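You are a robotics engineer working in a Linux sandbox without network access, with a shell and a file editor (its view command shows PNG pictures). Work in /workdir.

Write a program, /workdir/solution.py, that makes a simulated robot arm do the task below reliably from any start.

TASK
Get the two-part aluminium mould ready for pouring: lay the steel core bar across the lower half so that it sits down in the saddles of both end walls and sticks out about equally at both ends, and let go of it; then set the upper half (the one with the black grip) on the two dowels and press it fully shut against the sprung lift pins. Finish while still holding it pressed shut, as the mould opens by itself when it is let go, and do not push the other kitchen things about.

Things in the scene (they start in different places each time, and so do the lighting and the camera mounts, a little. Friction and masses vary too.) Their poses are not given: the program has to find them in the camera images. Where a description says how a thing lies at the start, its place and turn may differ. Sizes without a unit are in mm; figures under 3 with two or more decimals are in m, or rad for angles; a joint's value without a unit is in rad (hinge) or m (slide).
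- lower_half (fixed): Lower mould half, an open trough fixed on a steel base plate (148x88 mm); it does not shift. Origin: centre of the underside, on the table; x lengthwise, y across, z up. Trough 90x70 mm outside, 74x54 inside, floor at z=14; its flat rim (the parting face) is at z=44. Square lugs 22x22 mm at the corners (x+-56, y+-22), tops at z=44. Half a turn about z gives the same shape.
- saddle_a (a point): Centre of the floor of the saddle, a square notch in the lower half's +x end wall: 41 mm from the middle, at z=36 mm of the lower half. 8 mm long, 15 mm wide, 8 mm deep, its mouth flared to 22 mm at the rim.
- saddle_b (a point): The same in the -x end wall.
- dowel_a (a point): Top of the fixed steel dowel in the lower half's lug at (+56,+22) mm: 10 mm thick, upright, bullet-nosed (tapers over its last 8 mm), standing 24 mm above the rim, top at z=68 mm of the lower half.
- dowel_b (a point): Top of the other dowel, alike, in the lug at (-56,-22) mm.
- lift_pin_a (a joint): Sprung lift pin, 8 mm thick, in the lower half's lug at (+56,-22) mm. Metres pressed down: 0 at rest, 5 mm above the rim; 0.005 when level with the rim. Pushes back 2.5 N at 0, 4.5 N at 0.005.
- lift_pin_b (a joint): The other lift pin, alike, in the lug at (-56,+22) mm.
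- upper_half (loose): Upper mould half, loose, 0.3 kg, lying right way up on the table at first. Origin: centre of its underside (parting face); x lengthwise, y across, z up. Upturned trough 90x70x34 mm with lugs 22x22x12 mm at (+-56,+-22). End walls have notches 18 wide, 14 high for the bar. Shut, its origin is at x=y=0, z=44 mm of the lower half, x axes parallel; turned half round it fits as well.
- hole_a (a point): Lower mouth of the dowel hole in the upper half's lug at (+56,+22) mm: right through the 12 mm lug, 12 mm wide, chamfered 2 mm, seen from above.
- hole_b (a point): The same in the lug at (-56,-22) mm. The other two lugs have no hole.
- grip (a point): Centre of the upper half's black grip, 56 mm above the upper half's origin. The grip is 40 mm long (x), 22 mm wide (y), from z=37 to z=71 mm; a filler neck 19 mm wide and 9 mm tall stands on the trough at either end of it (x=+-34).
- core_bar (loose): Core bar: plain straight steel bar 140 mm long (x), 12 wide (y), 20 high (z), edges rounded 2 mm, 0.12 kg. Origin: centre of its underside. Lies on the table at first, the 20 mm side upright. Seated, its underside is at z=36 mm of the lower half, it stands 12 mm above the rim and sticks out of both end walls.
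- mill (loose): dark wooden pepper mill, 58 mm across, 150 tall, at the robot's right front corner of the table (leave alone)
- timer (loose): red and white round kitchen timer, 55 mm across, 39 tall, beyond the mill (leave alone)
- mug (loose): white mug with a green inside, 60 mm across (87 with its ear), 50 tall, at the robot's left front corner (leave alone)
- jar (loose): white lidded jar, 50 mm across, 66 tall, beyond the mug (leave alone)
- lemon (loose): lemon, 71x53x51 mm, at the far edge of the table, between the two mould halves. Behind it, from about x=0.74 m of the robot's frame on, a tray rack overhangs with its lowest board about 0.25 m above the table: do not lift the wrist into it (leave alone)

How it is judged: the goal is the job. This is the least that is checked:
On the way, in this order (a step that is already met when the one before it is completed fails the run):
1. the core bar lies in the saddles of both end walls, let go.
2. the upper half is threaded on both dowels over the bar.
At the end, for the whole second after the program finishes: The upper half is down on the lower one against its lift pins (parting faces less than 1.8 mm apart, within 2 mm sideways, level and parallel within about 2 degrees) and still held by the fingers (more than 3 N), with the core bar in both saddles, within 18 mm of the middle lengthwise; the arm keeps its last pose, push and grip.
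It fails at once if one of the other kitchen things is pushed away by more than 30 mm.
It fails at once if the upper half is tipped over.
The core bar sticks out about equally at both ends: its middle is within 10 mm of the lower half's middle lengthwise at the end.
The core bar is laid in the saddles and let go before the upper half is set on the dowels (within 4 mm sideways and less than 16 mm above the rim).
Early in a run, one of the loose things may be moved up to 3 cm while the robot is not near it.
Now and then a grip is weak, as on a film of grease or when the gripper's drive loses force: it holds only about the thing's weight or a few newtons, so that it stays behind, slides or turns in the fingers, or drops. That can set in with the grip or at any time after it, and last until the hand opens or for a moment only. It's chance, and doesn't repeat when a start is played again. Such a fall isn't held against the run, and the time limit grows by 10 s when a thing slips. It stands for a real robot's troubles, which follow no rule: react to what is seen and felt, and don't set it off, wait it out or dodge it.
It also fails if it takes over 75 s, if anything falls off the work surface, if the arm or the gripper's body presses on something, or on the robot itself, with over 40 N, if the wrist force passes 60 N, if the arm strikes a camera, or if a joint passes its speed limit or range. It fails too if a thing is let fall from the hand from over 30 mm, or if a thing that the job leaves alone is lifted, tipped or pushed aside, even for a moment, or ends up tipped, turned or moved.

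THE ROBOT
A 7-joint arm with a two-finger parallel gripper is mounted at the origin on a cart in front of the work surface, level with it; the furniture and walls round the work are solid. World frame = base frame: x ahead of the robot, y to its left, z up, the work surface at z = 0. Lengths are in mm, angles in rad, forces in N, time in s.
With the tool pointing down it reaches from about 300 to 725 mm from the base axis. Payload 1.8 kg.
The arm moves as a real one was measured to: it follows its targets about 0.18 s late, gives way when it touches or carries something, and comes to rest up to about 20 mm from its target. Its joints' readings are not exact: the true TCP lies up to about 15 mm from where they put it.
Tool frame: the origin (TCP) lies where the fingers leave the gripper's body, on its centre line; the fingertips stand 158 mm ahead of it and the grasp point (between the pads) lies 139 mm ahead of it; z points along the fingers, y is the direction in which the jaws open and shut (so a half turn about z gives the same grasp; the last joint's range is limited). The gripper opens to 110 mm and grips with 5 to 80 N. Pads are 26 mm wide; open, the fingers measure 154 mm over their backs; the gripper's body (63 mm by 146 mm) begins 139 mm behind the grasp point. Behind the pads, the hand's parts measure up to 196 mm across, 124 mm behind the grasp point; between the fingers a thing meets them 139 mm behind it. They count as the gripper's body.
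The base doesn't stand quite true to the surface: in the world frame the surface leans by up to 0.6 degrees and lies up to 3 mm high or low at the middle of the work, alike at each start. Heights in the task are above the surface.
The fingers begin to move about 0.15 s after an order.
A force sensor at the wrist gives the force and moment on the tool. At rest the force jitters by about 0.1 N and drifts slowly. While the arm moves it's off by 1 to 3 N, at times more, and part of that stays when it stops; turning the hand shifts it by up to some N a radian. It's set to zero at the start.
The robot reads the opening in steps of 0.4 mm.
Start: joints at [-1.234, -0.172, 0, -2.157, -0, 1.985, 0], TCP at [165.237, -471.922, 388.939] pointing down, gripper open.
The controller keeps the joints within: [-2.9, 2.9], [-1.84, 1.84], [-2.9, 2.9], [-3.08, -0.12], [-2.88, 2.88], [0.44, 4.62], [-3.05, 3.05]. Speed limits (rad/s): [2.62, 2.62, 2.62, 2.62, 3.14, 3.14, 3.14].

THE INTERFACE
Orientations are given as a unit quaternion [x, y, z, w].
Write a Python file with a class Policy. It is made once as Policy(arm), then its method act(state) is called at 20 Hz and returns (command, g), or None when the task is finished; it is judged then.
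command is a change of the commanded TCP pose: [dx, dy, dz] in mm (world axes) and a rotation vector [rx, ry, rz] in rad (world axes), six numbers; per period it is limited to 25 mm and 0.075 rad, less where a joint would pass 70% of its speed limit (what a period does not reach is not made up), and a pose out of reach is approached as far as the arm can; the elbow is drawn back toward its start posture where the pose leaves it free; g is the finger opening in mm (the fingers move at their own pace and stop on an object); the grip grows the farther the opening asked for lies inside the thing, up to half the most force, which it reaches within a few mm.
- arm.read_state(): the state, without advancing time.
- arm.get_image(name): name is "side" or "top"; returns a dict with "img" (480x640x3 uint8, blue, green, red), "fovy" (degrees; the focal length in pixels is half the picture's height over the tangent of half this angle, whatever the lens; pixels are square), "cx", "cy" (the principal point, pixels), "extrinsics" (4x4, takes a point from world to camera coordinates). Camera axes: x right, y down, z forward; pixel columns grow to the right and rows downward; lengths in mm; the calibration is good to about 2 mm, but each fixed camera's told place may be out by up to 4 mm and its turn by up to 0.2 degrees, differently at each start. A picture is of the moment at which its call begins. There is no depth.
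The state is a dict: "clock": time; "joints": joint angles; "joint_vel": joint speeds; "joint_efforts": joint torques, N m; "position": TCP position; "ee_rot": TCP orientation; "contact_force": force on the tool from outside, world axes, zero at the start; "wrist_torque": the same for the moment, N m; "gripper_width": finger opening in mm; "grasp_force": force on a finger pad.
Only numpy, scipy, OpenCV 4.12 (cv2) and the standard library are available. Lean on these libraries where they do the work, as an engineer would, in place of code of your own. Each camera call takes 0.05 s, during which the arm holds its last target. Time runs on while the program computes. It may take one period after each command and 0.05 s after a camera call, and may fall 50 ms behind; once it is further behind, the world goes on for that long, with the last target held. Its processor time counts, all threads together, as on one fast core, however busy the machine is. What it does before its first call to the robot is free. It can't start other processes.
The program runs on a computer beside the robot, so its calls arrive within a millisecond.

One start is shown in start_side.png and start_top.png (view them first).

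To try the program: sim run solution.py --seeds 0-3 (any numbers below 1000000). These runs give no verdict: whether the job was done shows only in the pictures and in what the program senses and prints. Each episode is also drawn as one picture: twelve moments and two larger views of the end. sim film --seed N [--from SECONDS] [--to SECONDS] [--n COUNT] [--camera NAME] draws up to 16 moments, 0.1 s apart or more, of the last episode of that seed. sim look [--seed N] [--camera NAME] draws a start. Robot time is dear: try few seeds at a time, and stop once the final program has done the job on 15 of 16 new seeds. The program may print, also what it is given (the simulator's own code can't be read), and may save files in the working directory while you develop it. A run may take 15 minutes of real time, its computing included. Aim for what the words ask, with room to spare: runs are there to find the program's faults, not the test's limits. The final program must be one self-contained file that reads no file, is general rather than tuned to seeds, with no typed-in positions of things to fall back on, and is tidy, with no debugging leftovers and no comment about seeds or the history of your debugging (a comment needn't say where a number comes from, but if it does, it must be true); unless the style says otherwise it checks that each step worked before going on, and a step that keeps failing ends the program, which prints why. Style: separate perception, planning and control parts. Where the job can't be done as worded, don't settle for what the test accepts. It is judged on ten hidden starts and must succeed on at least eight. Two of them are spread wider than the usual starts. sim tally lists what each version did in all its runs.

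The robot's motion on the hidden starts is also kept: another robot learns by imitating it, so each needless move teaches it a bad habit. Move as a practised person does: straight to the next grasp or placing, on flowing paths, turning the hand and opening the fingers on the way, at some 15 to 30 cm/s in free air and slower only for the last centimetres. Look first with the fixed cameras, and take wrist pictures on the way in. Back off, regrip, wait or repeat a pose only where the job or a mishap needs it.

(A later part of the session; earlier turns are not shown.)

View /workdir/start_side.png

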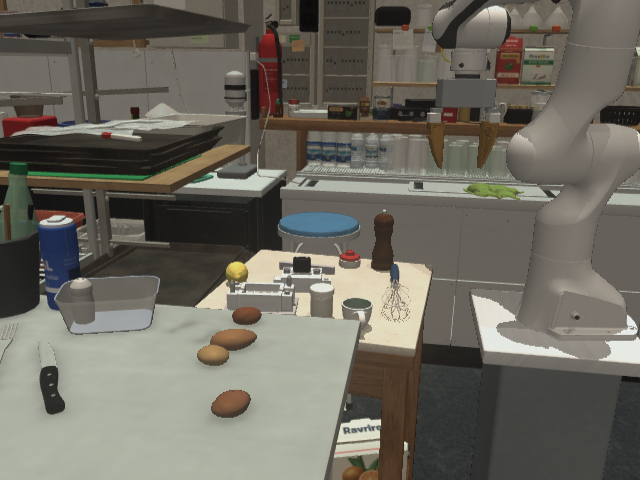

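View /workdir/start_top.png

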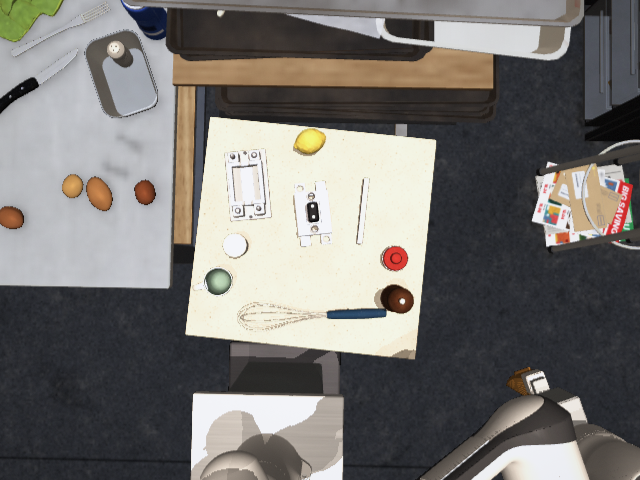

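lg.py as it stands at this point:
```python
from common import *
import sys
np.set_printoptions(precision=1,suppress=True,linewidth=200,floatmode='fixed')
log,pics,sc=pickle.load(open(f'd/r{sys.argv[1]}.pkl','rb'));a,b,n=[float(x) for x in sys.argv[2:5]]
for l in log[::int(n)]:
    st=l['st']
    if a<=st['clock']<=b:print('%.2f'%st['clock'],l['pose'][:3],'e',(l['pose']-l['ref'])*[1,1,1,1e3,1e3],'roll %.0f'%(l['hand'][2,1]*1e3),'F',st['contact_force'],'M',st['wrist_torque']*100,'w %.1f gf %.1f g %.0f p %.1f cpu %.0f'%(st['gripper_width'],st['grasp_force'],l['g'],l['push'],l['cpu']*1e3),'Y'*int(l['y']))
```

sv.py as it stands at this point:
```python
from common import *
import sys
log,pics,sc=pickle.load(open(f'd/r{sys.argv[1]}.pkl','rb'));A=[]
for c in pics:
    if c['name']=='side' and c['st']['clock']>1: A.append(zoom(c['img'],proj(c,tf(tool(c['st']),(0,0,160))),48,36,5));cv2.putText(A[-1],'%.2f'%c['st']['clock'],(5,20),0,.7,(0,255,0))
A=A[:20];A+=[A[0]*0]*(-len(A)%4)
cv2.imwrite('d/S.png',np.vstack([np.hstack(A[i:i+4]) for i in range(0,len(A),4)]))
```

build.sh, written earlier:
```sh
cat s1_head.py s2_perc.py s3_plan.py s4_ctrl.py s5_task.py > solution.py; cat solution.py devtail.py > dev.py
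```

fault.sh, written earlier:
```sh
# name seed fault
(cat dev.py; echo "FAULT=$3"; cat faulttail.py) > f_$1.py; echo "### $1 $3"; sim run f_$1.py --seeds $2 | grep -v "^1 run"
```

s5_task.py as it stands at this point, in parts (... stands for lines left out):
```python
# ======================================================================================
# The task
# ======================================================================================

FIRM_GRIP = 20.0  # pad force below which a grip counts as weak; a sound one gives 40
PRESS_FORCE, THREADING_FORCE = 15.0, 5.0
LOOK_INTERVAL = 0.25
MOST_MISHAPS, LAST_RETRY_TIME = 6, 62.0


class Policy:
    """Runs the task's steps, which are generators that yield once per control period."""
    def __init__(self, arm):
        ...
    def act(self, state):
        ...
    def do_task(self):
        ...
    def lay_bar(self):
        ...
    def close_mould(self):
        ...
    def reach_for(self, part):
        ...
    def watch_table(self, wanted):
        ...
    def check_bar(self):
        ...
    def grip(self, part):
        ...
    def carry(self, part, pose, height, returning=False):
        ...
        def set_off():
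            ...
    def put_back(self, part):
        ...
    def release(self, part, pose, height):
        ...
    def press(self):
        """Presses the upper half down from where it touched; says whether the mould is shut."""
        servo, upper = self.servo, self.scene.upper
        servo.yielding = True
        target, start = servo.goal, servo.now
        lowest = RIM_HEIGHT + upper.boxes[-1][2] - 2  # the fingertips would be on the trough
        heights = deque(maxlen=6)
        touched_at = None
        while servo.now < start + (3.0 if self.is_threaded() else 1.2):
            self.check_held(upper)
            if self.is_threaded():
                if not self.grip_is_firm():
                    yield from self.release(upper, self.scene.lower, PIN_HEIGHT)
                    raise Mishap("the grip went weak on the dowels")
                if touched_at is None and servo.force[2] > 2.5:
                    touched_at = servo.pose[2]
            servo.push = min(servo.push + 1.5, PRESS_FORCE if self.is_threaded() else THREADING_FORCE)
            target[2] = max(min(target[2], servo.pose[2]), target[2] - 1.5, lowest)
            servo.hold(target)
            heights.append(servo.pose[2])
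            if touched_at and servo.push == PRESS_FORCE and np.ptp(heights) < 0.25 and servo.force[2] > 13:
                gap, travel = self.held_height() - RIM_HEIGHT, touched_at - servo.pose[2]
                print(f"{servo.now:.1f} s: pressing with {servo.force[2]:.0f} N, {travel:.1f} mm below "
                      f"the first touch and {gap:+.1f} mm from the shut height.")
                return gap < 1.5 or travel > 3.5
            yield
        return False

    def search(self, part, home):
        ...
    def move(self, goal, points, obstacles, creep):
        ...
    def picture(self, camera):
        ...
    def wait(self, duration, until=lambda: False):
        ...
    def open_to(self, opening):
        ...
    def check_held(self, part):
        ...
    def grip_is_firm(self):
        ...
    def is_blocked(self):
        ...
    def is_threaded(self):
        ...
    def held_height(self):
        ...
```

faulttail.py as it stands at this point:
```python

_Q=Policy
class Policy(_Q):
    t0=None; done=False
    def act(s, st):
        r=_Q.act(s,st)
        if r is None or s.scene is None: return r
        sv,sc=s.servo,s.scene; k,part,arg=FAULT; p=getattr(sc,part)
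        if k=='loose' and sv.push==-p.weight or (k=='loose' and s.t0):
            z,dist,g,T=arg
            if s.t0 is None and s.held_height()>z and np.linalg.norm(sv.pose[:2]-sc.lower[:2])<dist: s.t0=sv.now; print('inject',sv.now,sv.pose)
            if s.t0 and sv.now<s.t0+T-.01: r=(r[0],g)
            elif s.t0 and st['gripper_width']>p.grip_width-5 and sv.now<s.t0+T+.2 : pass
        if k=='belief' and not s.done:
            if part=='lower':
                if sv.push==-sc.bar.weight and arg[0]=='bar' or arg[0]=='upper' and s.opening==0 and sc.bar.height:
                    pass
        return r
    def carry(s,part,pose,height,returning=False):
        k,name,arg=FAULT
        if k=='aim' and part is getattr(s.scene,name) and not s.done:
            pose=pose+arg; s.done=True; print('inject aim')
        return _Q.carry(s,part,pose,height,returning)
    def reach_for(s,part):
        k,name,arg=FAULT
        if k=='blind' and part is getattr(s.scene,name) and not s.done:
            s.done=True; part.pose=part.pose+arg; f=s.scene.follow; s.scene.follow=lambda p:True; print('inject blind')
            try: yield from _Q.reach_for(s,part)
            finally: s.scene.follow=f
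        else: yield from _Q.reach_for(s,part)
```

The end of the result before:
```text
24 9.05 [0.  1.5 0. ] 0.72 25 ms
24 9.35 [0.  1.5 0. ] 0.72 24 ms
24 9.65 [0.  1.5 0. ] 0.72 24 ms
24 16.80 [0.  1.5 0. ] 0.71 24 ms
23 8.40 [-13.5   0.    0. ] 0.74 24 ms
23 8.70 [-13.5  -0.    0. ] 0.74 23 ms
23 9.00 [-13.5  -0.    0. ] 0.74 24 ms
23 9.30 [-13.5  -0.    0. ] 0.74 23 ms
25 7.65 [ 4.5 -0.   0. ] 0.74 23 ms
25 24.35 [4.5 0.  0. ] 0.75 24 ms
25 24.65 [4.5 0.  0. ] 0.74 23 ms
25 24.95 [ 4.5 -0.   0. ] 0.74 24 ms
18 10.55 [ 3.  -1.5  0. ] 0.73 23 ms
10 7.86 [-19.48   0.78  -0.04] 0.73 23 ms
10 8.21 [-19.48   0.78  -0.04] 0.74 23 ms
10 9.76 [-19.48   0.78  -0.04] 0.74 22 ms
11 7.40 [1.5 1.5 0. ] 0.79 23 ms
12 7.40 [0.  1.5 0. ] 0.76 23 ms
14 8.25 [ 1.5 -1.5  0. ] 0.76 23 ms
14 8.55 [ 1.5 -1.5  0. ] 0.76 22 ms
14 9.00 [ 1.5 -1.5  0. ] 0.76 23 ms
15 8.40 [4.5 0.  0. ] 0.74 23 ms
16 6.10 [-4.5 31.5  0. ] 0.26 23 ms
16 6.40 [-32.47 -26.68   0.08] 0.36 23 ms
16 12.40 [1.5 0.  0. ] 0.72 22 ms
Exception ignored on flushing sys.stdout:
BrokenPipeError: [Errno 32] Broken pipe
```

```bash
cd /workdir && for t in 12.8 15.2 17.6 20.0; do python3 lg.py 25 $t $(python3 -c "print($t+1.4)") 3; echo; done; python3 lg.py 25 30.2 31.8 2; python3 sv.py 25
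```

View /workdir/d/S.png

```text
12.85 [568.5  67.7 114.6] e [-0.5 -0.5  1.1  5.1  2.0] roll -1 F [-5.6 -2.1 -2.6] M [-3.3 21.8  4.8] w 20.4 gf 39.4 g 0 p -2.9 cpu 1 
13.05 [569.1  67.7 107.4] e [ 0.0  0.0  0.0  0.0 -2.0] roll 0 F [-4.0 -2.7  1.5] M [-29.6   2.6  -4.2] w 20.4 gf 39.6 g 0 p -1.4 cpu 2 Y
13.20 [570.3  67.3 106.8] e [ 1.2 -0.4  0.0 -1.5 -4.6] roll 1 F [-5.4 -2.4  2.4] M [-31.6  49.0  -1.2] w 20.4 gf 39.5 g 0 p 3.1 cpu 1 Y
13.35 [570.2  67.3 106.6] e [ 1.1 -0.4  0.0 -1.4 -4.4] roll 0 F [-4.6 -2.0  3.9] M [-6.5 23.0 -5.1] w 20.4 gf 39.6 g 0 p 5.0 cpu 1 Y
13.50 [570.1  67.2 106.4] e [ 1.0 -0.5  0.0 -1.3 -4.1] roll -0 F [-3.7 -1.8  5.0] M [-6.7 -9.5 -6.2] w 20.4 gf 39.6 g 0 p 5.0 cpu 2 Y
13.65 [570.1  67.2 106.4] e [ 1.0 -0.5  0.0 -1.3 -4.1] roll -1 F [-3.3 -1.7  4.7] M [ -2.2 -25.5  -8.1] w 20.4 gf 39.6 g 0 p 5.0 cpu 1 Y
13.80 [570.1  67.1 106.3] e [ 1.0 -0.6  0.0 -1.2 -4.2] roll -1 F [-3.3 -1.8  4.8] M [  1.1 -22.5  -6.5] w 20.4 gf 39.6 g 0 p 5.0 cpu 2 Y
13.95 [570.1  67.2 106.3] e [ 1.0 -0.6  0.0 -1.0 -4.2] roll -1 F [-3.3 -1.6  5.0] M [  0.5 -23.1  -7.9] w 20.4 gf 39.6 g 0 p 5.0 cpu 1 Y
14.10 [570.1  67.1 106.3] e [ 1.0 -0.6  0.0 -0.9 -4.3] roll -2 F [-3.3 -1.4  5.1] M [  4.8 -23.4  -9.4] w 20.4 gf 39.6 g 0 p 5.0 cpu 1 Y

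15.35 [566.6  58.3 110.5] e [-1.2  0.0  0.5 -0.4  3.1] roll 4 F [-5.3 -2.3 -3.4] M [-3.0 21.4  4.2] w 20.4 gf 39.5 g 0 p -2.9 cpu 3 
15.50 [568.6  58.4 108.6] e [ 0.8  0.1  0.0 -0.0 -1.8] roll 5 F [-5.9 -2.3  0.6] M [ 1.5 25.3  5.6] w 20.0 gf 39.5 g 0 p 0.1 cpu 1 Y
15.65 [568.9  58.4 107.9] e [ 1.1  0.1  0.0 -0.0 -2.9] roll 6 F [-5.4 -2.2  0.4] M [8.5 9.7 3.7] w 20.0 gf 39.5 g 0 p 4.6 cpu 1 Y
15.80 [568.1  58.4 107.0] e [ 0.4  0.0  0.0 -0.0 -1.1] roll 5 F [-5.6 -2.3  3.7] M [-12.2   0.3   7.0] w 20.0 gf 39.5 g 0 p 5.0 cpu 1 Y
15.95 [567.9  58.3 106.4] e [ 0.1 -0.0  0.0 -0.1 -0.1] roll 5 F [-5.7 -2.1  3.9] M [ 3.3 -5.7  7.1] w 20.0 gf 39.5 g 0 p 5.0 cpu 1 Y
16.10 [567.9  58.3 106.4] e [ 0.1 -0.1  0.0 -0.2 -0.0] roll 5 F [-5.8 -2.1  4.5] M [ 5.0  0.5 10.8] w 20.0 gf 39.5 g 0 p 5.0 cpu 1 Y
16.25 [567.9  58.2 106.4] e [ 0.1 -0.1  0.0 -0.2 -0.0] roll 5 F [-5.9 -2.1  4.4] M [5.4 1.4 9.7] w 20.0 gf 39.5 g 0 p 5.0 cpu 1 Y
16.40 [567.9  58.2 106.4] e [ 0.1 -0.1  0.0 -0.2 -0.0] roll 5 F [-6.0 -2.1  4.4] M [7.7 0.8 8.1] w 20.0 gf 39.5 g 0 p 5.0 cpu 1 Y
16.55 [567.9  58.2 106.3] e [ 0.1 -0.1  0.0 -0.2  0.0] roll 5 F [-6.0 -1.9  4.5] M [9.1 4.2 7.2] w 20.0 gf 39.6 g 0 p 5.0 cpu 1 Y

17.65 [572.6  64.5 112.8] e [-0.8  1.8  1.0 -0.4  2.6] roll 5 F [-5.3 -1.7 -3.3] M [-4.2 18.3  4.1] w 20.0 gf 39.5 g 0 p -2.9 cpu 43 
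17.80 [573.9  63.7 107.3] e [0.0 0.0 0.0 0.0 1.4] roll 5 F [-5.1 -1.5  1.7] M [10.0 45.8  7.3] w 20.0 gf 39.5 g 0 p -1.4 cpu 1 Y
17.95 [574.1  64.1 106.7] e [0.2 0.3 0.0 1.5 0.8] roll 4 F [-5.5 -1.5  2.0] M [-6.8 56.0  7.8] w 20.0 gf 39.5 g 0 p 3.1 cpu 1 Y
18.10 [573.9  64.1 106.4] e [0.0 0.4 0.0 1.5 1.3] roll 3 F [-5.0 -1.6  3.2] M [ 5.0 38.5  8.9] w 20.0 gf 39.5 g 0 p 5.0 cpu 0 Y
18.25 [573.1  64.0 104.2] e [-0.9  0.2  0.0  0.9  4.8] roll 2 F [-4.7 -1.5  4.3] M [23.4 25.4  9.0] w 20.0 gf 39.6 g 0 p 5.0 cpu 1 Y
18.40 [573.0  64.2 103.9] e [-0.9  0.5  0.0  1.6  5.0] roll 2 F [-4.4 -1.7  4.7] M [ 6.1 34.5 12.0] w 20.0 gf 39.5 g 0 p 5.0 cpu 0 Y
18.55 [573.3  64.3 103.5] e [-0.6  0.5  0.0  1.7  4.5] roll 2 F [-4.3 -1.7  5.2] M [ 4.2 27.3 10.3] w 20.0 gf 39.6 g 0 p 5.0 cpu 1 Y
18.70 [573.5  64.3 103.2] e [-0.4  0.6  0.0  1.6  4.1] roll 2 F [-4.1 -1.5  5.0] M [11.3 25.5  6.5] w 20.0 gf 39.6 g 0 p 5.0 cpu 1 Y
18.85 [573.6  64.3 103.1] e [-0.3  0.6  0.0  1.5  4.0] roll 2 F [-4.3 -1.4  5.2] M [12.5 30.2  9.2] w 20.0 gf 39.6 g 0 p 5.0 cpu 1 Y
19.00 [573.6  64.3 103.1] e [-0.3  0.6 -0.0  1.5  3.9] roll 2 F [-4.3 -1.7  5.1] M [ 9.7 29.4  7.9] w 20.0 gf 39.6 g 0 p -2.9 cpu 9 

20.00 [562.8  63.5 115.4] e [-0.8 -0.3  0.2  0.9  1.6] roll 1 F [-5.4 -1.7 -3.2] M [ 0.0 25.2  4.5] w 20.0 gf 39.6 g 0 p -2.9 cpu 45 
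20.15 [561.9  63.5 110.6] e [-1.6 -0.3  0.6  0.6  2.1] roll 1 F [-5.7 -2.3 -1.8] M [ 1.7 25.4  4.0] w 20.0 gf 39.6 g 0 p -2.9 cpu 2 
20.30 [564.6  63.9 109.0] e [ 2.2  0.4  0.1 -0.8 -4.4] roll 3 F [-5.1 -2.0  0.3] M [-0.5  9.9  3.7] w 20.0 gf 39.7 g 0 p 1.6 cpu 1 Y
20.45 [564.4  63.9 108.8] e [ 2.0  0.4  0.0 -0.8 -4.1] roll 3 F [-4.5 -1.9  1.9] M [  4.1 -16.8   2.9] w 20.0 gf 39.7 g 0 p 5.0 cpu 1 Y
20.60 [564.3  63.9 108.7] e [ 1.9  0.4  0.0 -0.9 -3.8] roll 3 F [-4.1 -2.0  4.2] M [  4.2 -22.9   2.7] w 20.0 gf 39.7 g 0 p 5.0 cpu 1 Y
20.75 [564.3  63.9 108.7] e [ 1.9  0.3  0.0 -0.9 -3.8] roll 2 F [-4.2 -1.8  4.2] M [  9.2 -24.3   4.3] w 20.0 gf 39.7 g 0 p 5.0 cpu 1 Y
20.90 [564.3  63.9 108.7] e [ 1.9  0.4  0.0 -0.9 -3.8] roll 2 F [-4.2 -1.9  4.2] M [  9.3 -24.1   5.1] w 20.0 gf 39.7 g 0 p 5.0 cpu 1 Y
21.05 [564.3  63.9 108.7] e [ 1.9  0.4  0.0 -0.8 -3.9] roll 2 F [-4.2 -1.9  4.2] M [  7.4 -25.0   3.2] w 20.0 gf 39.7 g 0 p 5.0 cpu 1 Y
21.20 [564.3  63.9 108.7] e [ 1.9  0.4  0.0 -0.8 -3.9] roll 2 F [-4.2 -1.8  4.3] M [  7.8 -22.2   4.5] w 20.0 gf 39.7 g 0 p 5.0 cpu 1 Y
21.35 [564.3  63.9 108.7] e [ 1.9  0.4  0.0 -0.8 -3.9] roll 2 F [-4.2 -1.8  4.2] M [ 12.2 -23.4   3.4] w 20.0 gf 39.7 g 0 p 5.0 cpu 1 Y

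30.25 [556.4  63.1 114.2] e [-0.1 -1.4  1.2  4.6 -2.0] roll -1 F [-5.6 -1.7 -3.1] M [ 1.0 29.7  4.7] w 20.0 gf 40.0 g 0 p -2.9 cpu 2 
30.40 [557.0  64.1 108.3] e [ 0.5 -0.4  0.6  5.2 -2.8] roll 0 F [-4.9 -2.0 -3.2] M [-0.4 23.9  2.9] w 20.0 gf 40.0 g 0 p -2.9 cpu 2 
30.50 [556.8  64.5 103.5] e [ 0.3 -0.1 -0.2  4.8 -1.1] roll 1 F [-5.2 -1.8 -3.3] M [ 0.2 24.2  3.1] w 20.0 gf 40.0 g 0 p -2.9 cpu 3 Y
30.60 [556.6  64.9  99.3] e [ 0.1  0.3 -0.4  4.0 -0.3] roll 1 F [-5.3 -2.1 -3.1] M [-0.7 26.5  2.6] w 20.0 gf 40.0 g 0 p -2.9 cpu 4 Y
30.70 [556.7  65.2  95.6] e [ 0.3  0.6 -0.2  4.0 -0.9] roll 2 F [-5.6 -1.8 -2.8] M [-6.9 24.7  4.2] w 20.0 gf 40.0 g 0 p -2.9 cpu 1 Y
30.80 [556.6  65.1  91.9] e [ 0.2  0.5  0.1  3.7 -0.7] roll 2 F [-5.5 -1.8 -3.0] M [-3.1 26.4  4.4] w 20.0 gf 40.0 g 0 p -2.9 cpu 5 Y
30.90 [556.7  65.1  89.4] e [ 0.3  0.6  0.8  3.7 -0.9] roll 2 F [-6.2 -2.2  1.3] M [-3.4 57.4  4.9] w 20.0 gf 40.0 g 0 p -2.9 cpu 1 Y
31.00 [557.1  65.1  89.6] e [ 0.1 -0.0  0.1 -0.1 -2.3] roll 2 F [-6.7 -2.2  2.2] M [-6.1 69.4  3.2] w 20.0 gf 40.0 g 0 p 0.1 cpu 2 Y
31.10 [557.1  65.1  89.6] e [ 0.1  0.0  0.1  0.1 -2.3] roll 1 F [-6.5 -2.6  1.9] M [-24.6  60.5  -2.2] w 20.0 gf 40.0 g 0 p 3.1 cpu 1 Y
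31.20 [557.0  65.1  89.5] e [-0.0 -0.0  0.0  0.3 -2.2] roll 1 F [-6.0 -2.3  2.3] M [-11.3  43.9  -1.2] w 20.0 gf 40.0 g 0 p 6.1 cpu 2 Y
31.30 [556.8  65.1  88.7] e [-0.3 -0.0  0.0  0.4 -1.2] roll 0 F [-4.7 -1.9  2.7] M [-6.0  0.2 -0.2] w 20.0 gf 40.0 g 0 p 9.1 cpu 1 Y
31.40 [556.7  65.1  86.6] e [-0.3 -0.0  0.0  0.5  0.1] roll 0 F [-4.8 -2.2  4.5] M [-2.2 -6.5  2.5] w 20.0 gf 40.0 g 0 p 12.1 cpu 3 Y
31.50 [556.7  65.1  84.4] e [-0.4 -0.0  0.0  0.4  1.5] roll -0 F [-6.7 -1.5 10.4] M [23.8 62.0  6.2] w 20.0 gf 40.0 g 0 p 15.0 cpu 1 Y
31.60 [556.6  65.1  84.4] e [-0.5 -0.0  0.0  0.5  1.6] roll -1 F [-6.9 -2.3 15.0] M [ 0.2 65.7  2.0] w 20.0 gf 40.0 g 0 p 15.0 cpu 1 Y
31.70 [556.5  65.1  84.3] e [-0.5 -0.1  0.0  0.7  1.6] roll -1 F [-6.8 -2.1 16.5] M [ 8.3 67.8 -0.0] w 20.0 gf 40.0 g 0 p 15.0 cpu 1 Y
```

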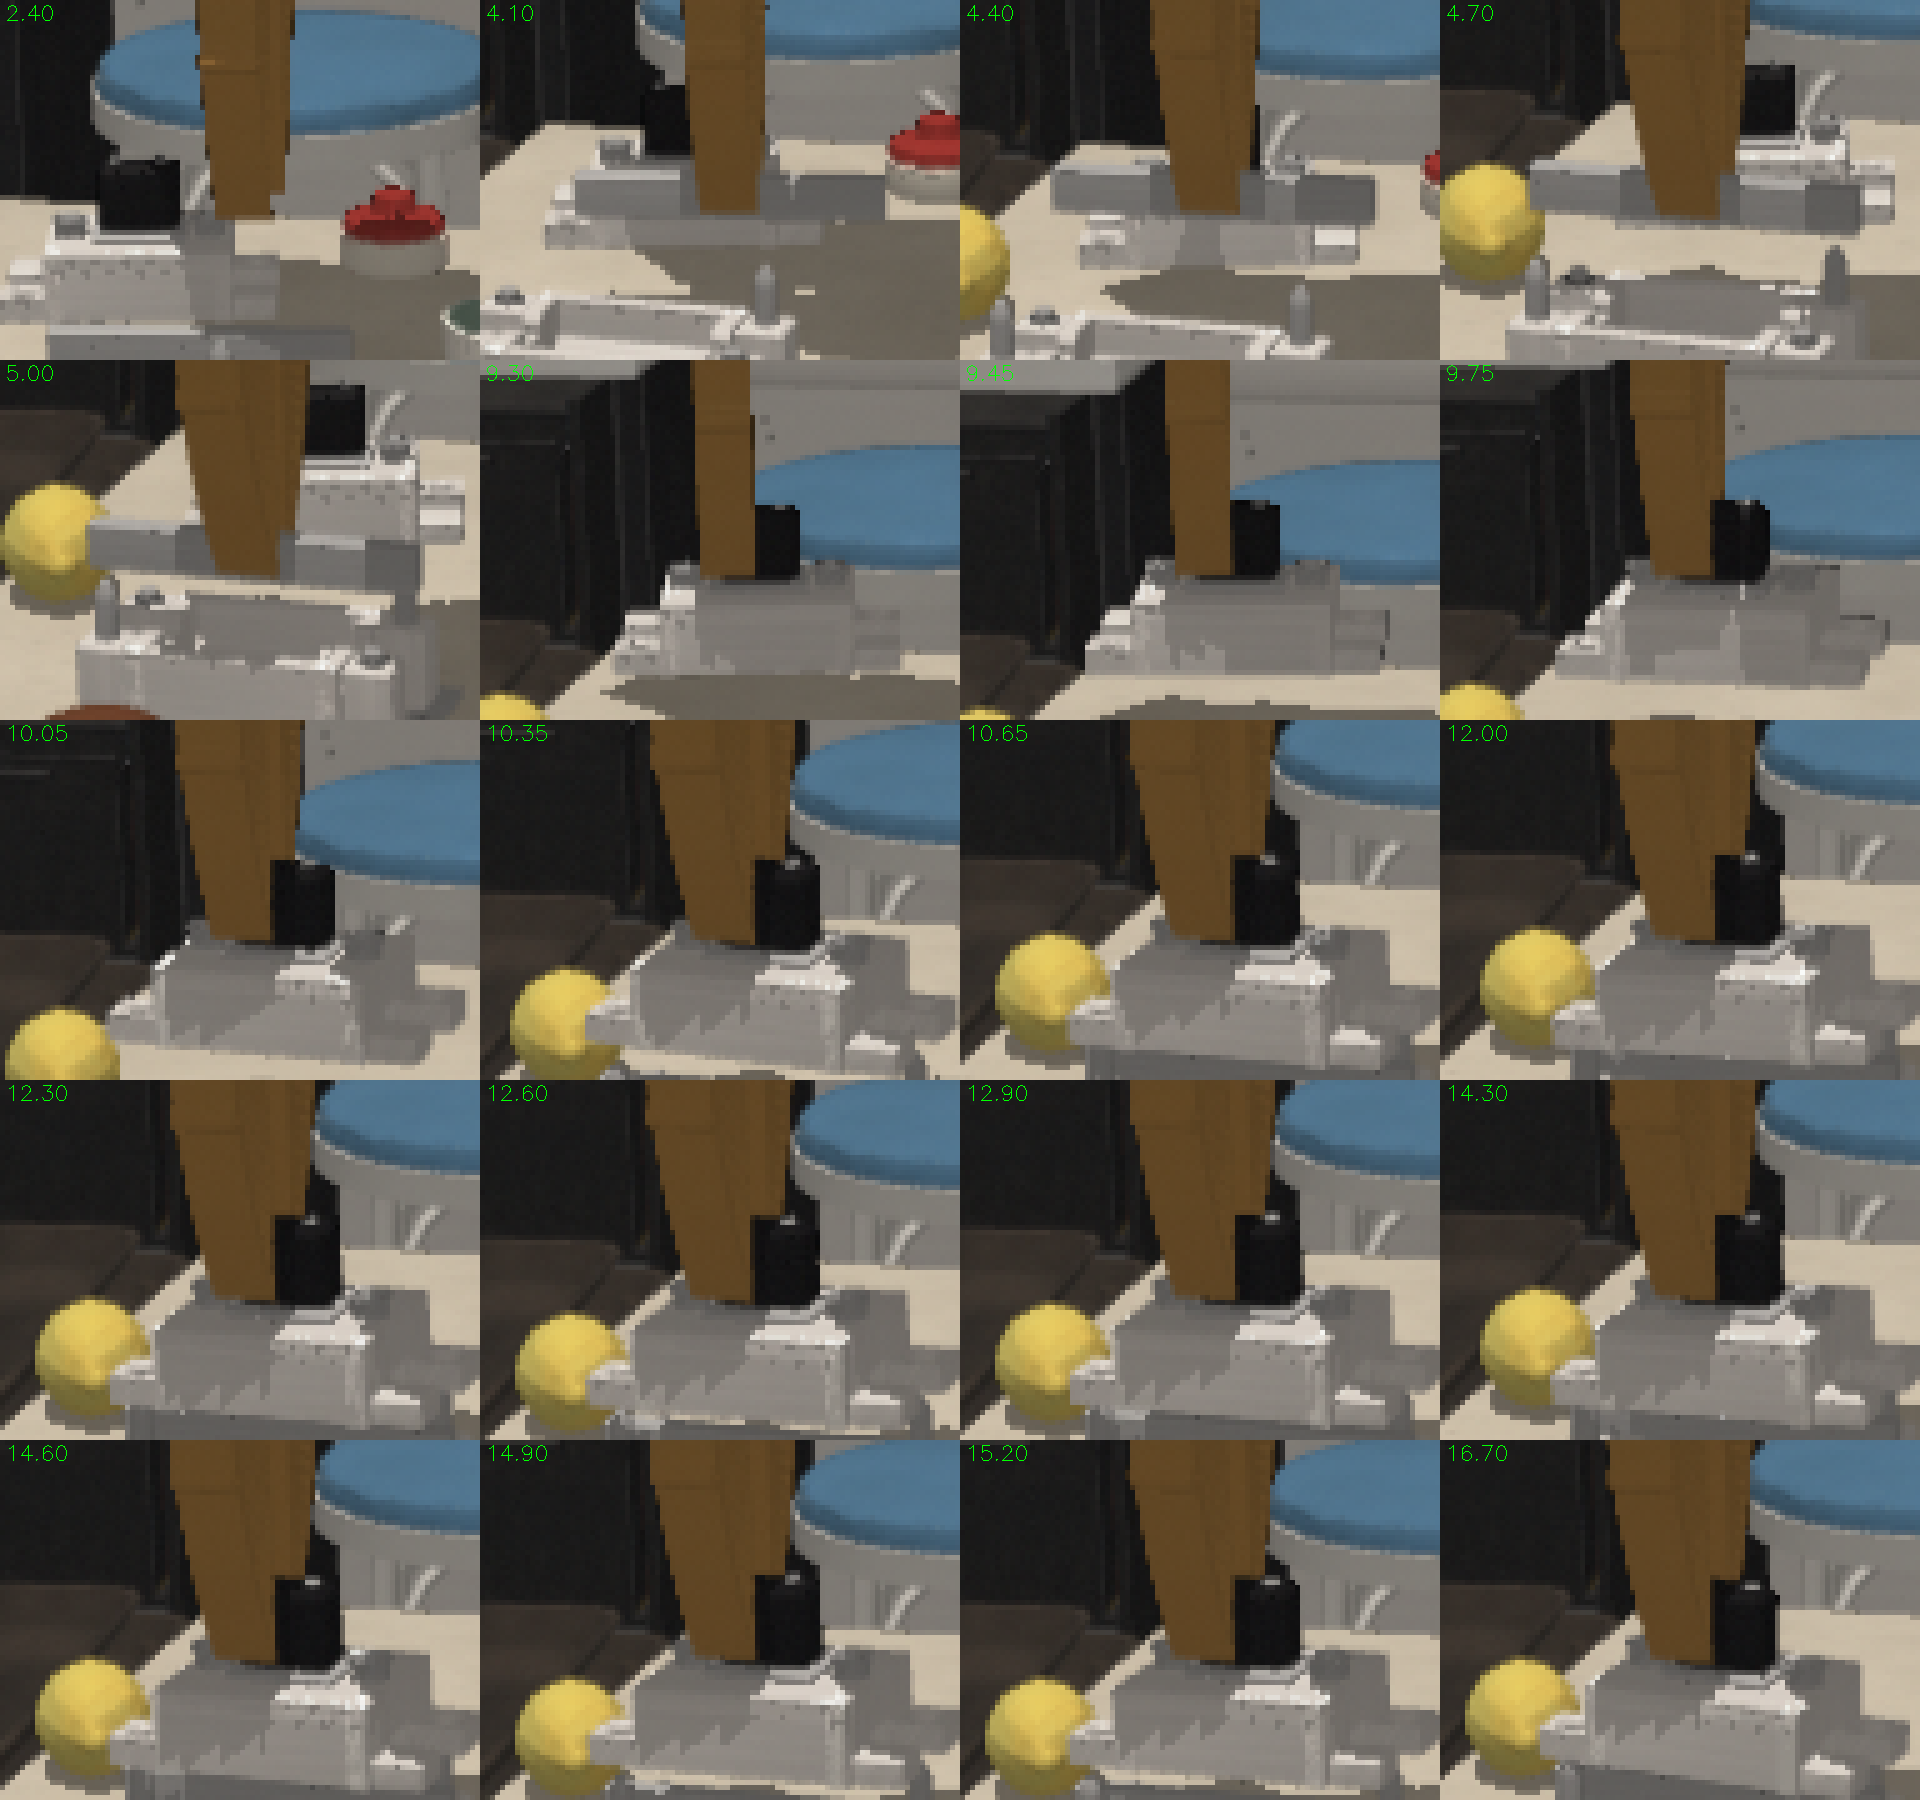

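```bash
cd /workdir && python3 - <<'E'
s=open('s5_task.py').read()
s=s.replace("PRESS_FORCE, THREADING_FORCE = 15.0, 5.0","PRESS_FORCE, THREADING_FORCE, FEELING_FORCE = 15.0, 12.0, 5.0")
a=s.index("        while servo.now < start + (3.0 if"); b=s.index("            target[2] = max(min(")
s=s[:a]+'''        while servo.now < start + (3.5 if self.is_threaded() else 1.3):
            self.check_held(upper)
            if self.is_threaded():
                force = PRESS_FORCE
                if not self.grip_is_firm():
                    yield from self.release(upper, self.scene.lower, PIN_HEIGHT)
                    raise Mishap("the grip went weak on the dowels")
                if touched_at is None and servo.force[2] > 2.5:
                    touched_at = servo.pose[2]
            else:  # give way sideways, so that the dowels' noses can guide the holes
                force = THREADING_FORCE if self.held_height() < DOWEL_HEIGHT - 1.5 else FEELING_FORCE
                target[[0, 1, 3]] += 0.3 * (servo.pose - target)[[0, 1, 3]]
            servo.push = min(servo.push + 1.5, force)
'''+s[b:]
open('s5_task.py','w').write(s)
E
sh build.sh;  sh fault.sh k 0 "('blind','upper',np.array([14.,6,0.15]))"; sh fault.sh i 0 "('aim','bar',np.array([-15.,1.7,0]))"
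```

```text
### k ('blind','upper',np.array([14.,6,0.15]))
seed 0: ran (13.85 s)
  peaks (forces smoothed over 0.04 s; joint_speed as a share of its limit): {'wrist_N': 18.73, 'joint_speed': 0.32}
  printed:
    5.8 s: core bar let go +0.0 mm from the saddles' floor.
    inject blind
    7.7 s: core bar seen in the saddles, +4.5 mm off the middle.
    9.4 s: the upper half has slipped to [-12.39 -41.5   -0.  ].
    12.6 s: pressing with 21 N, 10.9 mm below the first touch and -0.8 mm from the shut height.
    log r26
seed 0 drawn, picture: /workdir/pics/film_49_0.png
### i ('aim','bar',np.array([-15.,1.7,0]))
seed 0: ran (20.55 s)
  peaks (forces smoothed over 0.04 s; joint_speed as a share of its limit): {'wrist_N': 17.78, 'joint_speed': 0.28}
  printed:
    inject aim
    5.8 s: core bar let go +0.1 mm from the saddles' floor.
    8.4 s: the core bar is off the middle or out of a saddle.
    13.2 s: core bar let go -0.0 mm from the saddles' floor.
    14.7 s: core bar seen in the saddles, +3.0 mm off the middle.
    19.2 s: pressing with 20 N, 5.2 mm below the first touch and -0.7 mm from the shut height.
    log r27
seed 0 drawn, picture: /workdir/pics/film_50_0.png
```

```bash
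cd /workdir && python3 - <<'E'
s=open('s5_task.py').read()
s=s.replace("return gap < 1.5 or travel > 3.5","return gap < 1.5 or (gap < 5 and 3.5 < travel < 7)  # the pins' stroke allows for a slip")
open('s5_task.py','w').write(s)
s=open('faulttail.py').read()
s=s.replace("        r=_Q.act(s,st)\n","""        if FAULT[0]=='fake' and s.servo and not s.done and s.scene and s.scene.bar.height:
            if s.t0 is None and s.servo.push>FAULT[2]: s.t0=1; print('inject fake')
            if s.t0 and s.opening>0: s.done=True
            elif s.t0: st=dict(st,grasp_force=5.)
        r=_Q.act(s,st)
""")
open('faulttail.py','w').write(s)
E
sh build.sh;  sh fault.sh l 3 "('fake','upper',12)"
```

```text
### l ('fake','upper',12)
seed 3: ran (28.9 s)
  peaks (forces smoothed over 0.04 s; joint_speed as a share of its limit): {'wrist_N': 16.41, 'joint_speed': 0.33}
  printed:
    6.3 s: core bar let go +0.1 mm from the saddles' floor.
    7.5 s: core bar seen in the saddles, +0.0 mm off the middle.
    inject fake
    12.2 s: the grip went weak on the dowels.
    17.4 s: the mould would not shut.
    22.1 s: the core bar may not be seated.
    27.6 s: pressing with 16 N, 4.4 mm below the first touch and -0.6 mm from the shut height.
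    log r28
seed 3 drawn, picture: /workdir/pics/film_51_3.png
```

```bash
cd /workdir && python3 lg.py 28 11.2 17.6 2; python3 lg.py 28 26.6 28 2
```

```text
11.20 [ 611.5 -196.8   96.0] e [ 0.0 -0.1  0.2 -2.6  1.9] roll 0 F [-1.2  1.1 -3.4] M [25.2  7.4  3.4] w 20.0 gf 40.0 g 0 p -2.9 cpu 1 Y
11.30 [ 611.4 -196.8   92.0] e [-0.0 -0.0  0.1 -2.4  2.4] roll 1 F [-1.5  0.2 -4.3] M [21.0  6.5  3.0] w 20.0 gf 40.0 g 0 p -2.9 cpu 3 Y
11.40 [ 611.7 -196.8   89.6] e [ 0.3 -0.0  1.0 -2.2  2.2] roll 1 F [-2.1  0.6  0.1] M [25.6 41.2  4.2] w 20.0 gf 40.0 g 0 p -2.9 cpu 2 Y
11.50 [ 612.0 -196.7   89.9] e [0.1 0.0 0.1 0.2 1.4] roll 0 F [-2.5  0.6  0.3] M [21.8 41.9  5.1] w 20.0 gf 40.0 g 0 p 0.1 cpu 2 Y
11.60 [ 612.0 -196.7   89.9] e [0.1 0.0 0.1 0.2 1.3] roll 0 F [-2.7  0.5  0.1] M [24.1 49.2  5.7] w 20.0 gf 40.0 g 0 p 3.1 cpu 1 Y
11.70 [ 611.9 -196.6   89.7] e [-0.0  0.1  0.0  0.0  1.4] roll 1 F [-1.9  0.2  1.3] M [13.2 23.8  6.9] w 20.0 gf 40.0 g 0 p 6.1 cpu 2 Y
11.80 [ 611.7 -196.6   88.9] e [-0.2  0.1  0.0 -0.2  2.0] roll 1 F [-1.2  0.0  1.9] M [  2.8 -13.9   4.7] w 20.0 gf 40.0 g 0 p 9.1 cpu 1 Y
11.90 [ 611.6 -196.6   86.7] e [-0.3  0.1  0.0 -0.3  3.2] roll 2 F [-0.4 -0.0  3.9] M [  0.8 -15.5   4.7] w 20.0 gf 40.0 g 0 p 12.1 cpu 2 Y
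12.00 [ 611.5 -196.4   84.4] e [-0.4  0.3 -2.2 -0.3  4.5] roll 3 F [-2.6 -0.2  8.3] M [-27.8  40.3   1.2] w 20.0 gf 40.0 g 38 p 0.0 cpu 2 Y
12.10 [ 612.0 -196.7   85.3] e [ 0.1 -0.0 -1.4 -0.6  2.7] roll 3 F [-2.2  0.5  4.2] M [36.7 41.9  6.8] w 20.0 gf 40.0 g 38 p 0.0 cpu 1 Y
12.20 [ 612.8 -196.8   86.2] e [ 0.9 -0.1 -0.5 -0.5  0.0] roll 2 F [-1.2  0.3 -0.6] M [17.1  3.5 -2.3] w 34.8 gf 0.0 g 46 p 0.0 cpu 3 
12.30 [ 612.8 -196.6   86.1] e [ 0.9  0.1 -0.6 -0.4  0.0] roll 3 F [-1.4  0.0 -0.4] M [ 4.6 10.2  0.1] w 37.4 gf 0.0 g 46 p 0.0 cpu 1 
12.40 [ 612.8 -196.5   86.1] e [ 0.9  0.2 -0.6 -0.5 -0.1] roll 3 F [-1.3 -0.0 -0.4] M [6.6 9.0 1.6] w 42.7 gf 0.0 g 46 p 0.0 cpu 1 
12.50 [ 612.8 -196.6   86.1] e [ 1.0  0.1 -1.2 -1.1 -0.2] roll 3 F [-1.3 -0.0 -0.6] M [ 3.5 12.2  0.2] w 45.7 gf 0.0 g 46 p 0.0 cpu 1 
12.60 [ 613.1 -196.6   87.2] e [ 1.5  0.1 -1.4 -1.8 -1.6] roll 3 F [-1.2  0.0 -0.7] M [ 3.2  8.6 -0.2] w 46.1 gf 0.0 g 0 p 0.0 cpu 3 
12.70 [ 612.9 -196.4   89.4] e [ 1.5  0.4 -0.2 -2.3 -2.2] roll 3 F [-1.4  0.3 -0.5] M [ 5.2 10.2 -0.9] w 46.1 gf 0.0 g 0 p 0.0 cpu 1 
12.80 [ 612.8 -196.4   91.2] e [ 1.5  0.4  1.2 -2.7 -2.9] roll 3 F [-1.6 -0.0  0.0] M [ 6.8 12.2  1.0] w 37.0 gf 0.0 g 0 p 0.0 cpu 1 
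12.90 [ 612.6 -196.4   91.5] e [ 1.2  0.3  1.5 -3.0 -3.0] roll 4 F [-1.1  0.2  0.3] M [ 3.8 -0.5 -0.2] w 20.0 gf 40.0 g 0 p 1.5 cpu 1 Y
13.00 [ 612.5 -196.4   91.5] e [ 1.1  0.3  1.5 -2.8 -3.1] roll 4 F [-0.9  0.0  0.3] M [ 3.6 -5.7 -1.9] w 20.0 gf 40.0 g 0 p 4.5 cpu 1 Y
13.10 [ 611.9 -196.2   91.0] e [ 0.6  0.5  1.0 -2.9 -2.0] roll 4 F [-0.1 -0.2  1.5] M [ -3.9 -42.3   2.0] w 20.0 gf 40.0 g 0 p 7.5 cpu 1 Y
13.20 [ 611.3 -195.8   90.4] e [-0.0  1.0  0.4 -2.6 -0.9] roll 5 F [ 1.6 -1.0  2.2] M [ -40.0 -103.5    5.7] w 20.0 gf 40.0 g 0 p 10.5 cpu 1 Y
13.30 [ 611.0 -195.7   90.0] e [-0.3  1.0  0.0 -2.8 -0.3] roll 6 F [ 2.7 -1.4  2.7] M [ -45.8 -147.5    5.9] w 20.0 gf 40.0 g 0 p 13.5 cpu 1 Y
13.40 [ 610.6 -195.6   89.0] e [-0.7  1.1  0.0 -2.9  0.8] roll 6 F [ 3.6 -1.6  4.2] M [ -51.8 -177.3    6.4] w 20.0 gf 40.0 g 0 p 15.0 cpu 1 Y
13.50 [ 610.9 -195.6   87.1] e [-0.5  1.1  0.0 -2.8  1.1] roll 7 F [ 4.5 -0.4  7.6] M [ -31.2 -180.7    3.1] w 20.0 gf 40.0 g 0 p 15.0 cpu 1 Y
13.60 [ 611.1 -195.4   86.6] e [-0.2  1.3  0.0 -2.5  0.7] roll 7 F [ 3.5 -0.9  8.0] M [ -41.6 -150.1    6.9] w 20.0 gf 40.0 g 0 p 15.0 cpu 1 Y
13.70 [ 611.1 -195.4   86.6] e [-0.2  1.3  0.0 -2.6  0.7] roll 7 F [ 3.6 -1.0  8.7] M [ -54.3 -147.9    7.5] w 20.0 gf 40.0 g 0 p 15.0 cpu 1 Y
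13.80 [ 611.1 -195.4   86.6] e [-0.2  1.3  0.0 -2.6  0.6] roll 7 F [ 3.5 -1.1  8.8] M [ -52.3 -150.4    8.2] w 20.0 gf 40.0 g 0 p 15.0 cpu 1 Y
13.90 [ 611.1 -195.4   86.6] e [-0.2  1.3  0.0 -2.7  0.6] roll 7 F [ 3.5 -1.2  8.7] M [ -57.9 -153.6    8.3] w 20.0 gf 40.0 g 0 p 15.0 cpu 1 Y
14.00 [ 611.1 -195.4   86.6] e [-0.2  1.3  0.0 -2.8  0.5] roll 7 F [ 3.5 -1.1  8.8] M [ -57.7 -152.0    6.4] w 20.0 gf 40.0 g 0 p 15.0 cpu 2 Y
14.10 [ 611.1 -195.4   86.6] e [-0.2  1.3  0.0 -2.8  0.4] roll 7 F [ 3.5 -1.1  8.8] M [ -60.5 -149.9    6.9] w 20.0 gf 40.0 g 0 p 15.0 cpu 3 Y
14.20 [ 611.1 -195.4   86.6] e [-0.2  1.3  0.0 -2.9  0.4] roll 7 F [ 3.5 -1.1  8.6] M [ -59.0 -152.5    8.6] w 20.0 gf 40.0 g 0 p 15.0 cpu 2 Y
14.30 [ 611.2 -195.4   86.6] e [-0.2  1.3  0.0 -3.0  0.3] roll 8 F [ 3.6 -1.2  8.8] M [ -60.1 -149.8    8.4] w 20.0 gf 40.0 g 0 p 15.0 cpu 2 Y
14.40 [ 611.1 -195.4   86.6] e [-0.2  1.3  0.0 -3.0  0.2] roll 8 F [ 3.6 -1.3  8.7] M [ -64.4 -149.2    8.6] w 20.0 gf 40.0 g 0 p 15.0 cpu 1 Y
14.50 [ 611.2 -195.4   86.6] e [-0.2  1.3  0.0 -3.1  0.2] roll 8 F [ 3.5 -1.2  8.7] M [ -63.8 -151.5    8.6] w 20.0 gf 40.0 g 0 p 15.0 cpu 2 Y
14.60 [ 611.2 -195.4   86.6] e [-0.2  1.3  0.0 -3.1  0.1] roll 8 F [ 3.4 -1.2  8.7] M [ -64.7 -151.5    6.3] w 20.0 gf 40.0 g 0 p 15.0 cpu 1 Y
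14.70 [ 611.2 -195.4   86.6] e [-0.2  1.3  0.0 -3.0  0.1] roll 8 F [ 3.4 -1.2  8.8] M [ -64.0 -148.2    2.7] w 20.0 gf 40.0 g 0 p 15.0 cpu 2 Y
14.80 [ 611.2 -195.4   86.6] e [-0.2  1.3  0.0 -3.0  0.1] roll 8 F [ 3.5 -1.2  8.8] M [ -62.7 -149.9    5.1] w 20.0 gf 40.0 g 0 p 15.0 cpu 1 Y
14.90 [ 611.2 -195.4   86.6] e [-0.2  1.3  0.0 -3.0  0.0] roll 8 F [ 3.3 -1.3  8.7] M [ -62.6 -149.1    3.9] w 20.0 gf 40.0 g 0 p 15.0 cpu 1 Y
15.00 [ 611.2 -195.4   86.6] e [-0.2  1.3  0.0 -3.0  0.0] roll 8 F [ 3.4 -1.2  8.8] M [ -62.7 -148.8    3.7] w 20.0 gf 40.0 g 0 p 15.0 cpu 1 Y
15.10 [ 611.2 -195.5   86.6] e [-0.2  1.3  0.0 -2.9  0.0] roll 8 F [ 3.4 -1.3  8.9] M [ -61.1 -149.2    3.3] w 20.0 gf 40.0 g 0 p 15.0 cpu 1 Y
15.20 [ 611.2 -195.4   86.6] e [-0.2  1.3  0.0 -2.9 -0.0] roll 8 F [ 3.4 -1.3  8.8] M [ -63.1 -146.4    3.7] w 20.0 gf 40.0 g 0 p 15.0 cpu 1 Y
15.30 [ 611.2 -195.5   86.6] e [-0.2  1.3  0.0 -2.8 -0.0] roll 8 F [ 3.4 -1.2  8.9] M [ -62.4 -148.7    3.8] w 20.0 gf 40.0 g 0 p 15.0 cpu 1 Y
15.40 [ 611.2 -195.5   86.6] e [-0.2  1.3  0.0 -2.8 -0.1] roll 8 F [ 3.4 -1.2  8.9] M [ -60.4 -149.1    3.4] w 20.0 gf 40.0 g 0 p 15.0 cpu 2 Y
15.50 [ 611.2 -195.5   86.6] e [-0.2  1.3  0.0 -2.8 -0.1] roll 8 F [ 3.5 -1.1  9.0] M [ -60.9 -146.8    0.4] w 20.0 gf 40.0 g 0 p 15.0 cpu 2 Y
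15.60 [ 611.2 -195.4   86.6] e [-0.2  1.3  0.0 -2.7 -0.1] roll 8 F [ 3.4 -1.1  8.9] M [ -61.3 -148.0    1.7] w 20.0 gf 40.0 g 0 p 15.0 cpu 1 Y
15.70 [ 611.2 -195.4   86.6] e [-0.2  1.3  0.0 -2.6 -0.1] roll 8 F [ 3.5 -1.2  9.0] M [ -63.7 -149.0    1.2] w 20.0 gf 40.0 g 0 p 15.0 cpu 1 Y
15.80 [ 611.2 -195.5   86.6] e [-0.2  1.3  0.0 -2.6 -0.1] roll 8 F [ 3.5 -1.2  8.9] M [ -61.0 -151.5    3.2] w 20.0 gf 40.0 g 0 p 15.0 cpu 1 Y
15.90 [ 611.2 -195.4   86.6] e [-0.2  1.3  0.0 -2.6 -0.1] roll 8 F [ 3.4 -1.2  9.0] M [ -62.7 -145.9   -1.2] w 20.0 gf 40.0 g 0 p 15.0 cpu 1 Y
16.00 [ 611.2 -195.5   86.6] e [-0.2  1.3  0.0 -2.6 -0.1] roll 9 F [ 3.6 -1.3  9.0] M [ -60.4 -148.7    1.8] w 20.0 gf 40.0 g 0 p 15.0 cpu 1 Y
16.10 [ 611.2 -195.4   86.6] e [-0.2  1.3  0.0 -2.5 -0.1] roll 9 F [ 3.5 -1.2  9.0] M [ -61.2 -147.3   -3.2] w 20.0 gf 40.0 g 0 p 15.0 cpu 2 Y
16.20 [ 611.2 -195.5   86.6] e [-0.2  1.3  0.0 -2.4 -0.1] roll 8 F [ 3.5 -1.2  9.0] M [ -62.5 -149.3   -0.9] w 20.0 gf 40.0 g 0 p 15.0 cpu 1 Y
16.30 [ 611.2 -195.5   86.6] e [-0.2  1.3  0.0 -2.4 -0.1] roll 9 F [ 3.6 -1.3  9.1] M [ -58.8 -146.9   -1.8] w 20.0 gf 40.0 g 0 p 15.0 cpu 1 Y
16.40 [ 611.2 -195.4   86.6] e [-0.2  1.3  0.0 -2.4 -0.2] roll 9 F [ 3.4 -1.3  9.1] M [ -61.2 -149.2    1.2] w 20.0 gf 40.0 g 0 p -2.9 cpu 2 Y
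16.50 [ 611.4 -195.5   86.8] e [ 0.0  1.2  0.2 -2.4 -0.7] roll 8 F [ 2.5 -1.1  7.3] M [ -49.2 -114.7    1.1] w 20.0 gf 40.0 g 0 p -2.9 cpu 1 Y
16.60 [ 612.3 -195.9   89.3] e [ 0.9  0.8  2.7 -2.4 -4.3] roll 7 F [-2.4  0.5  1.9] M [11.6 46.5 -0.2] w 20.0 gf 40.0 g 0 p -2.9 cpu 1 Y
16.70 [ 613.2 -195.8   92.9] e [ 1.5  0.9  5.8 -1.9 -8.2] roll 6 F [-1.5 -0.4 -1.9] M [-0.6  7.8 -1.1] w 20.0 gf 40.0 g 0 p -2.9 cpu 1 Y
16.80 [ 612.6 -195.1   91.9] e [ 0.4  1.6  4.1 -1.2 -5.9] roll 7 F [-1.1 -0.4 -3.8] M [-26.9  -5.5   2.7] w 20.0 gf 40.0 g 0 p -2.9 cpu 1 Y
16.90 [ 612.7 -195.3   91.8] e [ 0.1  1.4  3.4 -1.0 -5.8] roll 7 F [-1.1  0.0 -3.0] M [ 3.6  8.7 -0.8] w 20.0 gf 40.0 g 0 p -2.9 cpu 1 Y
17.00 [ 612.7 -195.2   91.8] e [ 0.0  1.5  3.3 -0.8 -5.6] roll 7 F [-1.2 -0.1 -2.8] M [-6.9  6.9  2.9] w 20.0 gf 40.0 g 0 p -2.9 cpu 1 Y
17.10 [ 612.7 -195.1   91.8] e [ 0.0  1.5  3.3 -0.8 -5.6] roll 7 F [-1.1 -0.2 -2.9] M [-6.0  5.7  3.6] w 20.0 gf 40.0 g 0 p -2.9 cpu 3 Y
17.20 [ 612.7 -195.2   91.8] e [ 0.0  0.0  0.0  0.0 -5.6] roll 7 F [-1.1 -0.0 -2.8] M [-5.7  7.7  0.9] w 20.0 gf 40.0 g 38 p 0.0 cpu 1 Y
17.30 [ 612.7 -195.1   91.7] e [-0.0  0.0 -0.0  0.0 -5.6] roll 7 F [-1.0 -0.4 -2.8] M [-14.1   2.9   2.5] w 20.0 gf 40.0 g 38 p 0.0 cpu 2 Y
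17.40 [ 612.6 -194.9   91.8] e [-0.1  0.3  0.0  0.7 -5.0] roll 7 F [-1.8 -0.1 -0.4] M [-3.5 16.6  0.4] w 28.7 gf 0.0 g 38 p 0.0 cpu 2 Y
17.50 [ 612.7 -193.9   92.1] e [ 0.0  1.3  0.4  2.1 -4.1] roll 8 F [-1.5  0.2 -0.5] M [ 7.0 12.6  1.2] w 36.7 gf 0.0 g 38 p 0.0 cpu 1 
17.60 [ 613.2 -193.5   92.4] e [ 0.5  1.6  0.7  2.7 -4.7] roll 8 F [-1.3  0.3 -0.5] M [ 6.1 10.5  2.2] w 37.8 gf 0.0 g 38 p 0.0 cpu 2 
26.60 [ 611.2 -196.0   92.6] e [ 0.2  0.3  0.2 -0.8  2.6] roll -1 F [-1.0 -0.1 -0.2] M [ 7.9  8.4 -1.6] w 46.1 gf 0.0 g 0 p 0.0 cpu 1 
26.70 [ 611.1 -196.0   90.8] e [ 0.2  0.3  0.3 -1.1  2.0] roll -0 F [-1.3  0.1 -0.4] M [ 5.7 10.3  0.1] w 46.1 gf 0.0 g 0 p 0.0 cpu 1 
26.80 [ 611.0 -195.9   90.2] e [ 0.0  0.4  0.2 -1.4  1.9] roll 1 F [-1.2 -0.1 -0.5] M [ 4.5  9.6 -0.4] w 37.0 gf 0.0 g 0 p 0.0 cpu 3 
26.90 [ 611.2 -195.7   90.1] e [ 0.2  0.6  0.1 -1.5  1.1] roll 1 F [-1.9 -0.3  1.3] M [-2.4 32.3  0.3] w 20.0 gf 40.0 g 0 p 1.5 cpu 1 Y
27.00 [ 611.2 -195.7   90.1] e [ 0.2  0.6  0.1 -1.7  0.9] roll 2 F [-1.6 -0.1  1.3] M [ 9.4 27.2  2.9] w 20.0 gf 40.0 g 0 p 4.5 cpu 1 Y
27.10 [ 611.1 -195.7   89.6] e [ 0.1  0.6  0.0 -1.6  0.9] roll 3 F [-0.8 -0.3  1.7] M [-2.5 -1.8  0.1] w 20.0 gf 40.0 g 0 p 7.5 cpu 1 Y
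27.20 [ 611.0 -195.7   87.8] e [-0.0  0.6  0.0 -1.8  1.1] roll 3 F [-0.9 -0.5  2.8] M [ -7.1 -17.8  -1.5] w 20.0 gf 40.0 g 0 p 10.5 cpu 1 Y
27.30 [ 610.9 -195.7   85.1] e [-0.1  0.6  0.0 -1.9  2.0] roll 4 F [-0.8  0.3  6.0] M [  5.3 -25.2   0.7] w 20.0 gf 40.0 g 0 p 13.5 cpu 1 Y
27.40 [ 610.9 -195.5   84.6] e [-0.1  0.8  0.0 -1.8  2.1] roll 4 F [-2.0  0.2 11.1] M [-5.0 28.3 -0.6] w 20.0 gf 40.0 g 0 p 15.0 cpu 1 Y
27.50 [ 610.8 -195.4   84.5] e [-0.1  0.9  0.0 -1.9  2.1] roll 5 F [-2.5  0.4 15.3] M [ 0.8 44.4 -0.4] w 20.0 gf 40.0 g 0 p 15.0 cpu 2 Y
27.60 [ 610.8 -195.4   84.5] e [-0.1  0.9  0.0 -2.0  1.9] roll 5 F [-2.6  0.1 15.5] M [-6.0 45.3  0.8] w 20.0 gf 40.0 g 0 p 15.0 cpu 0 Y
```

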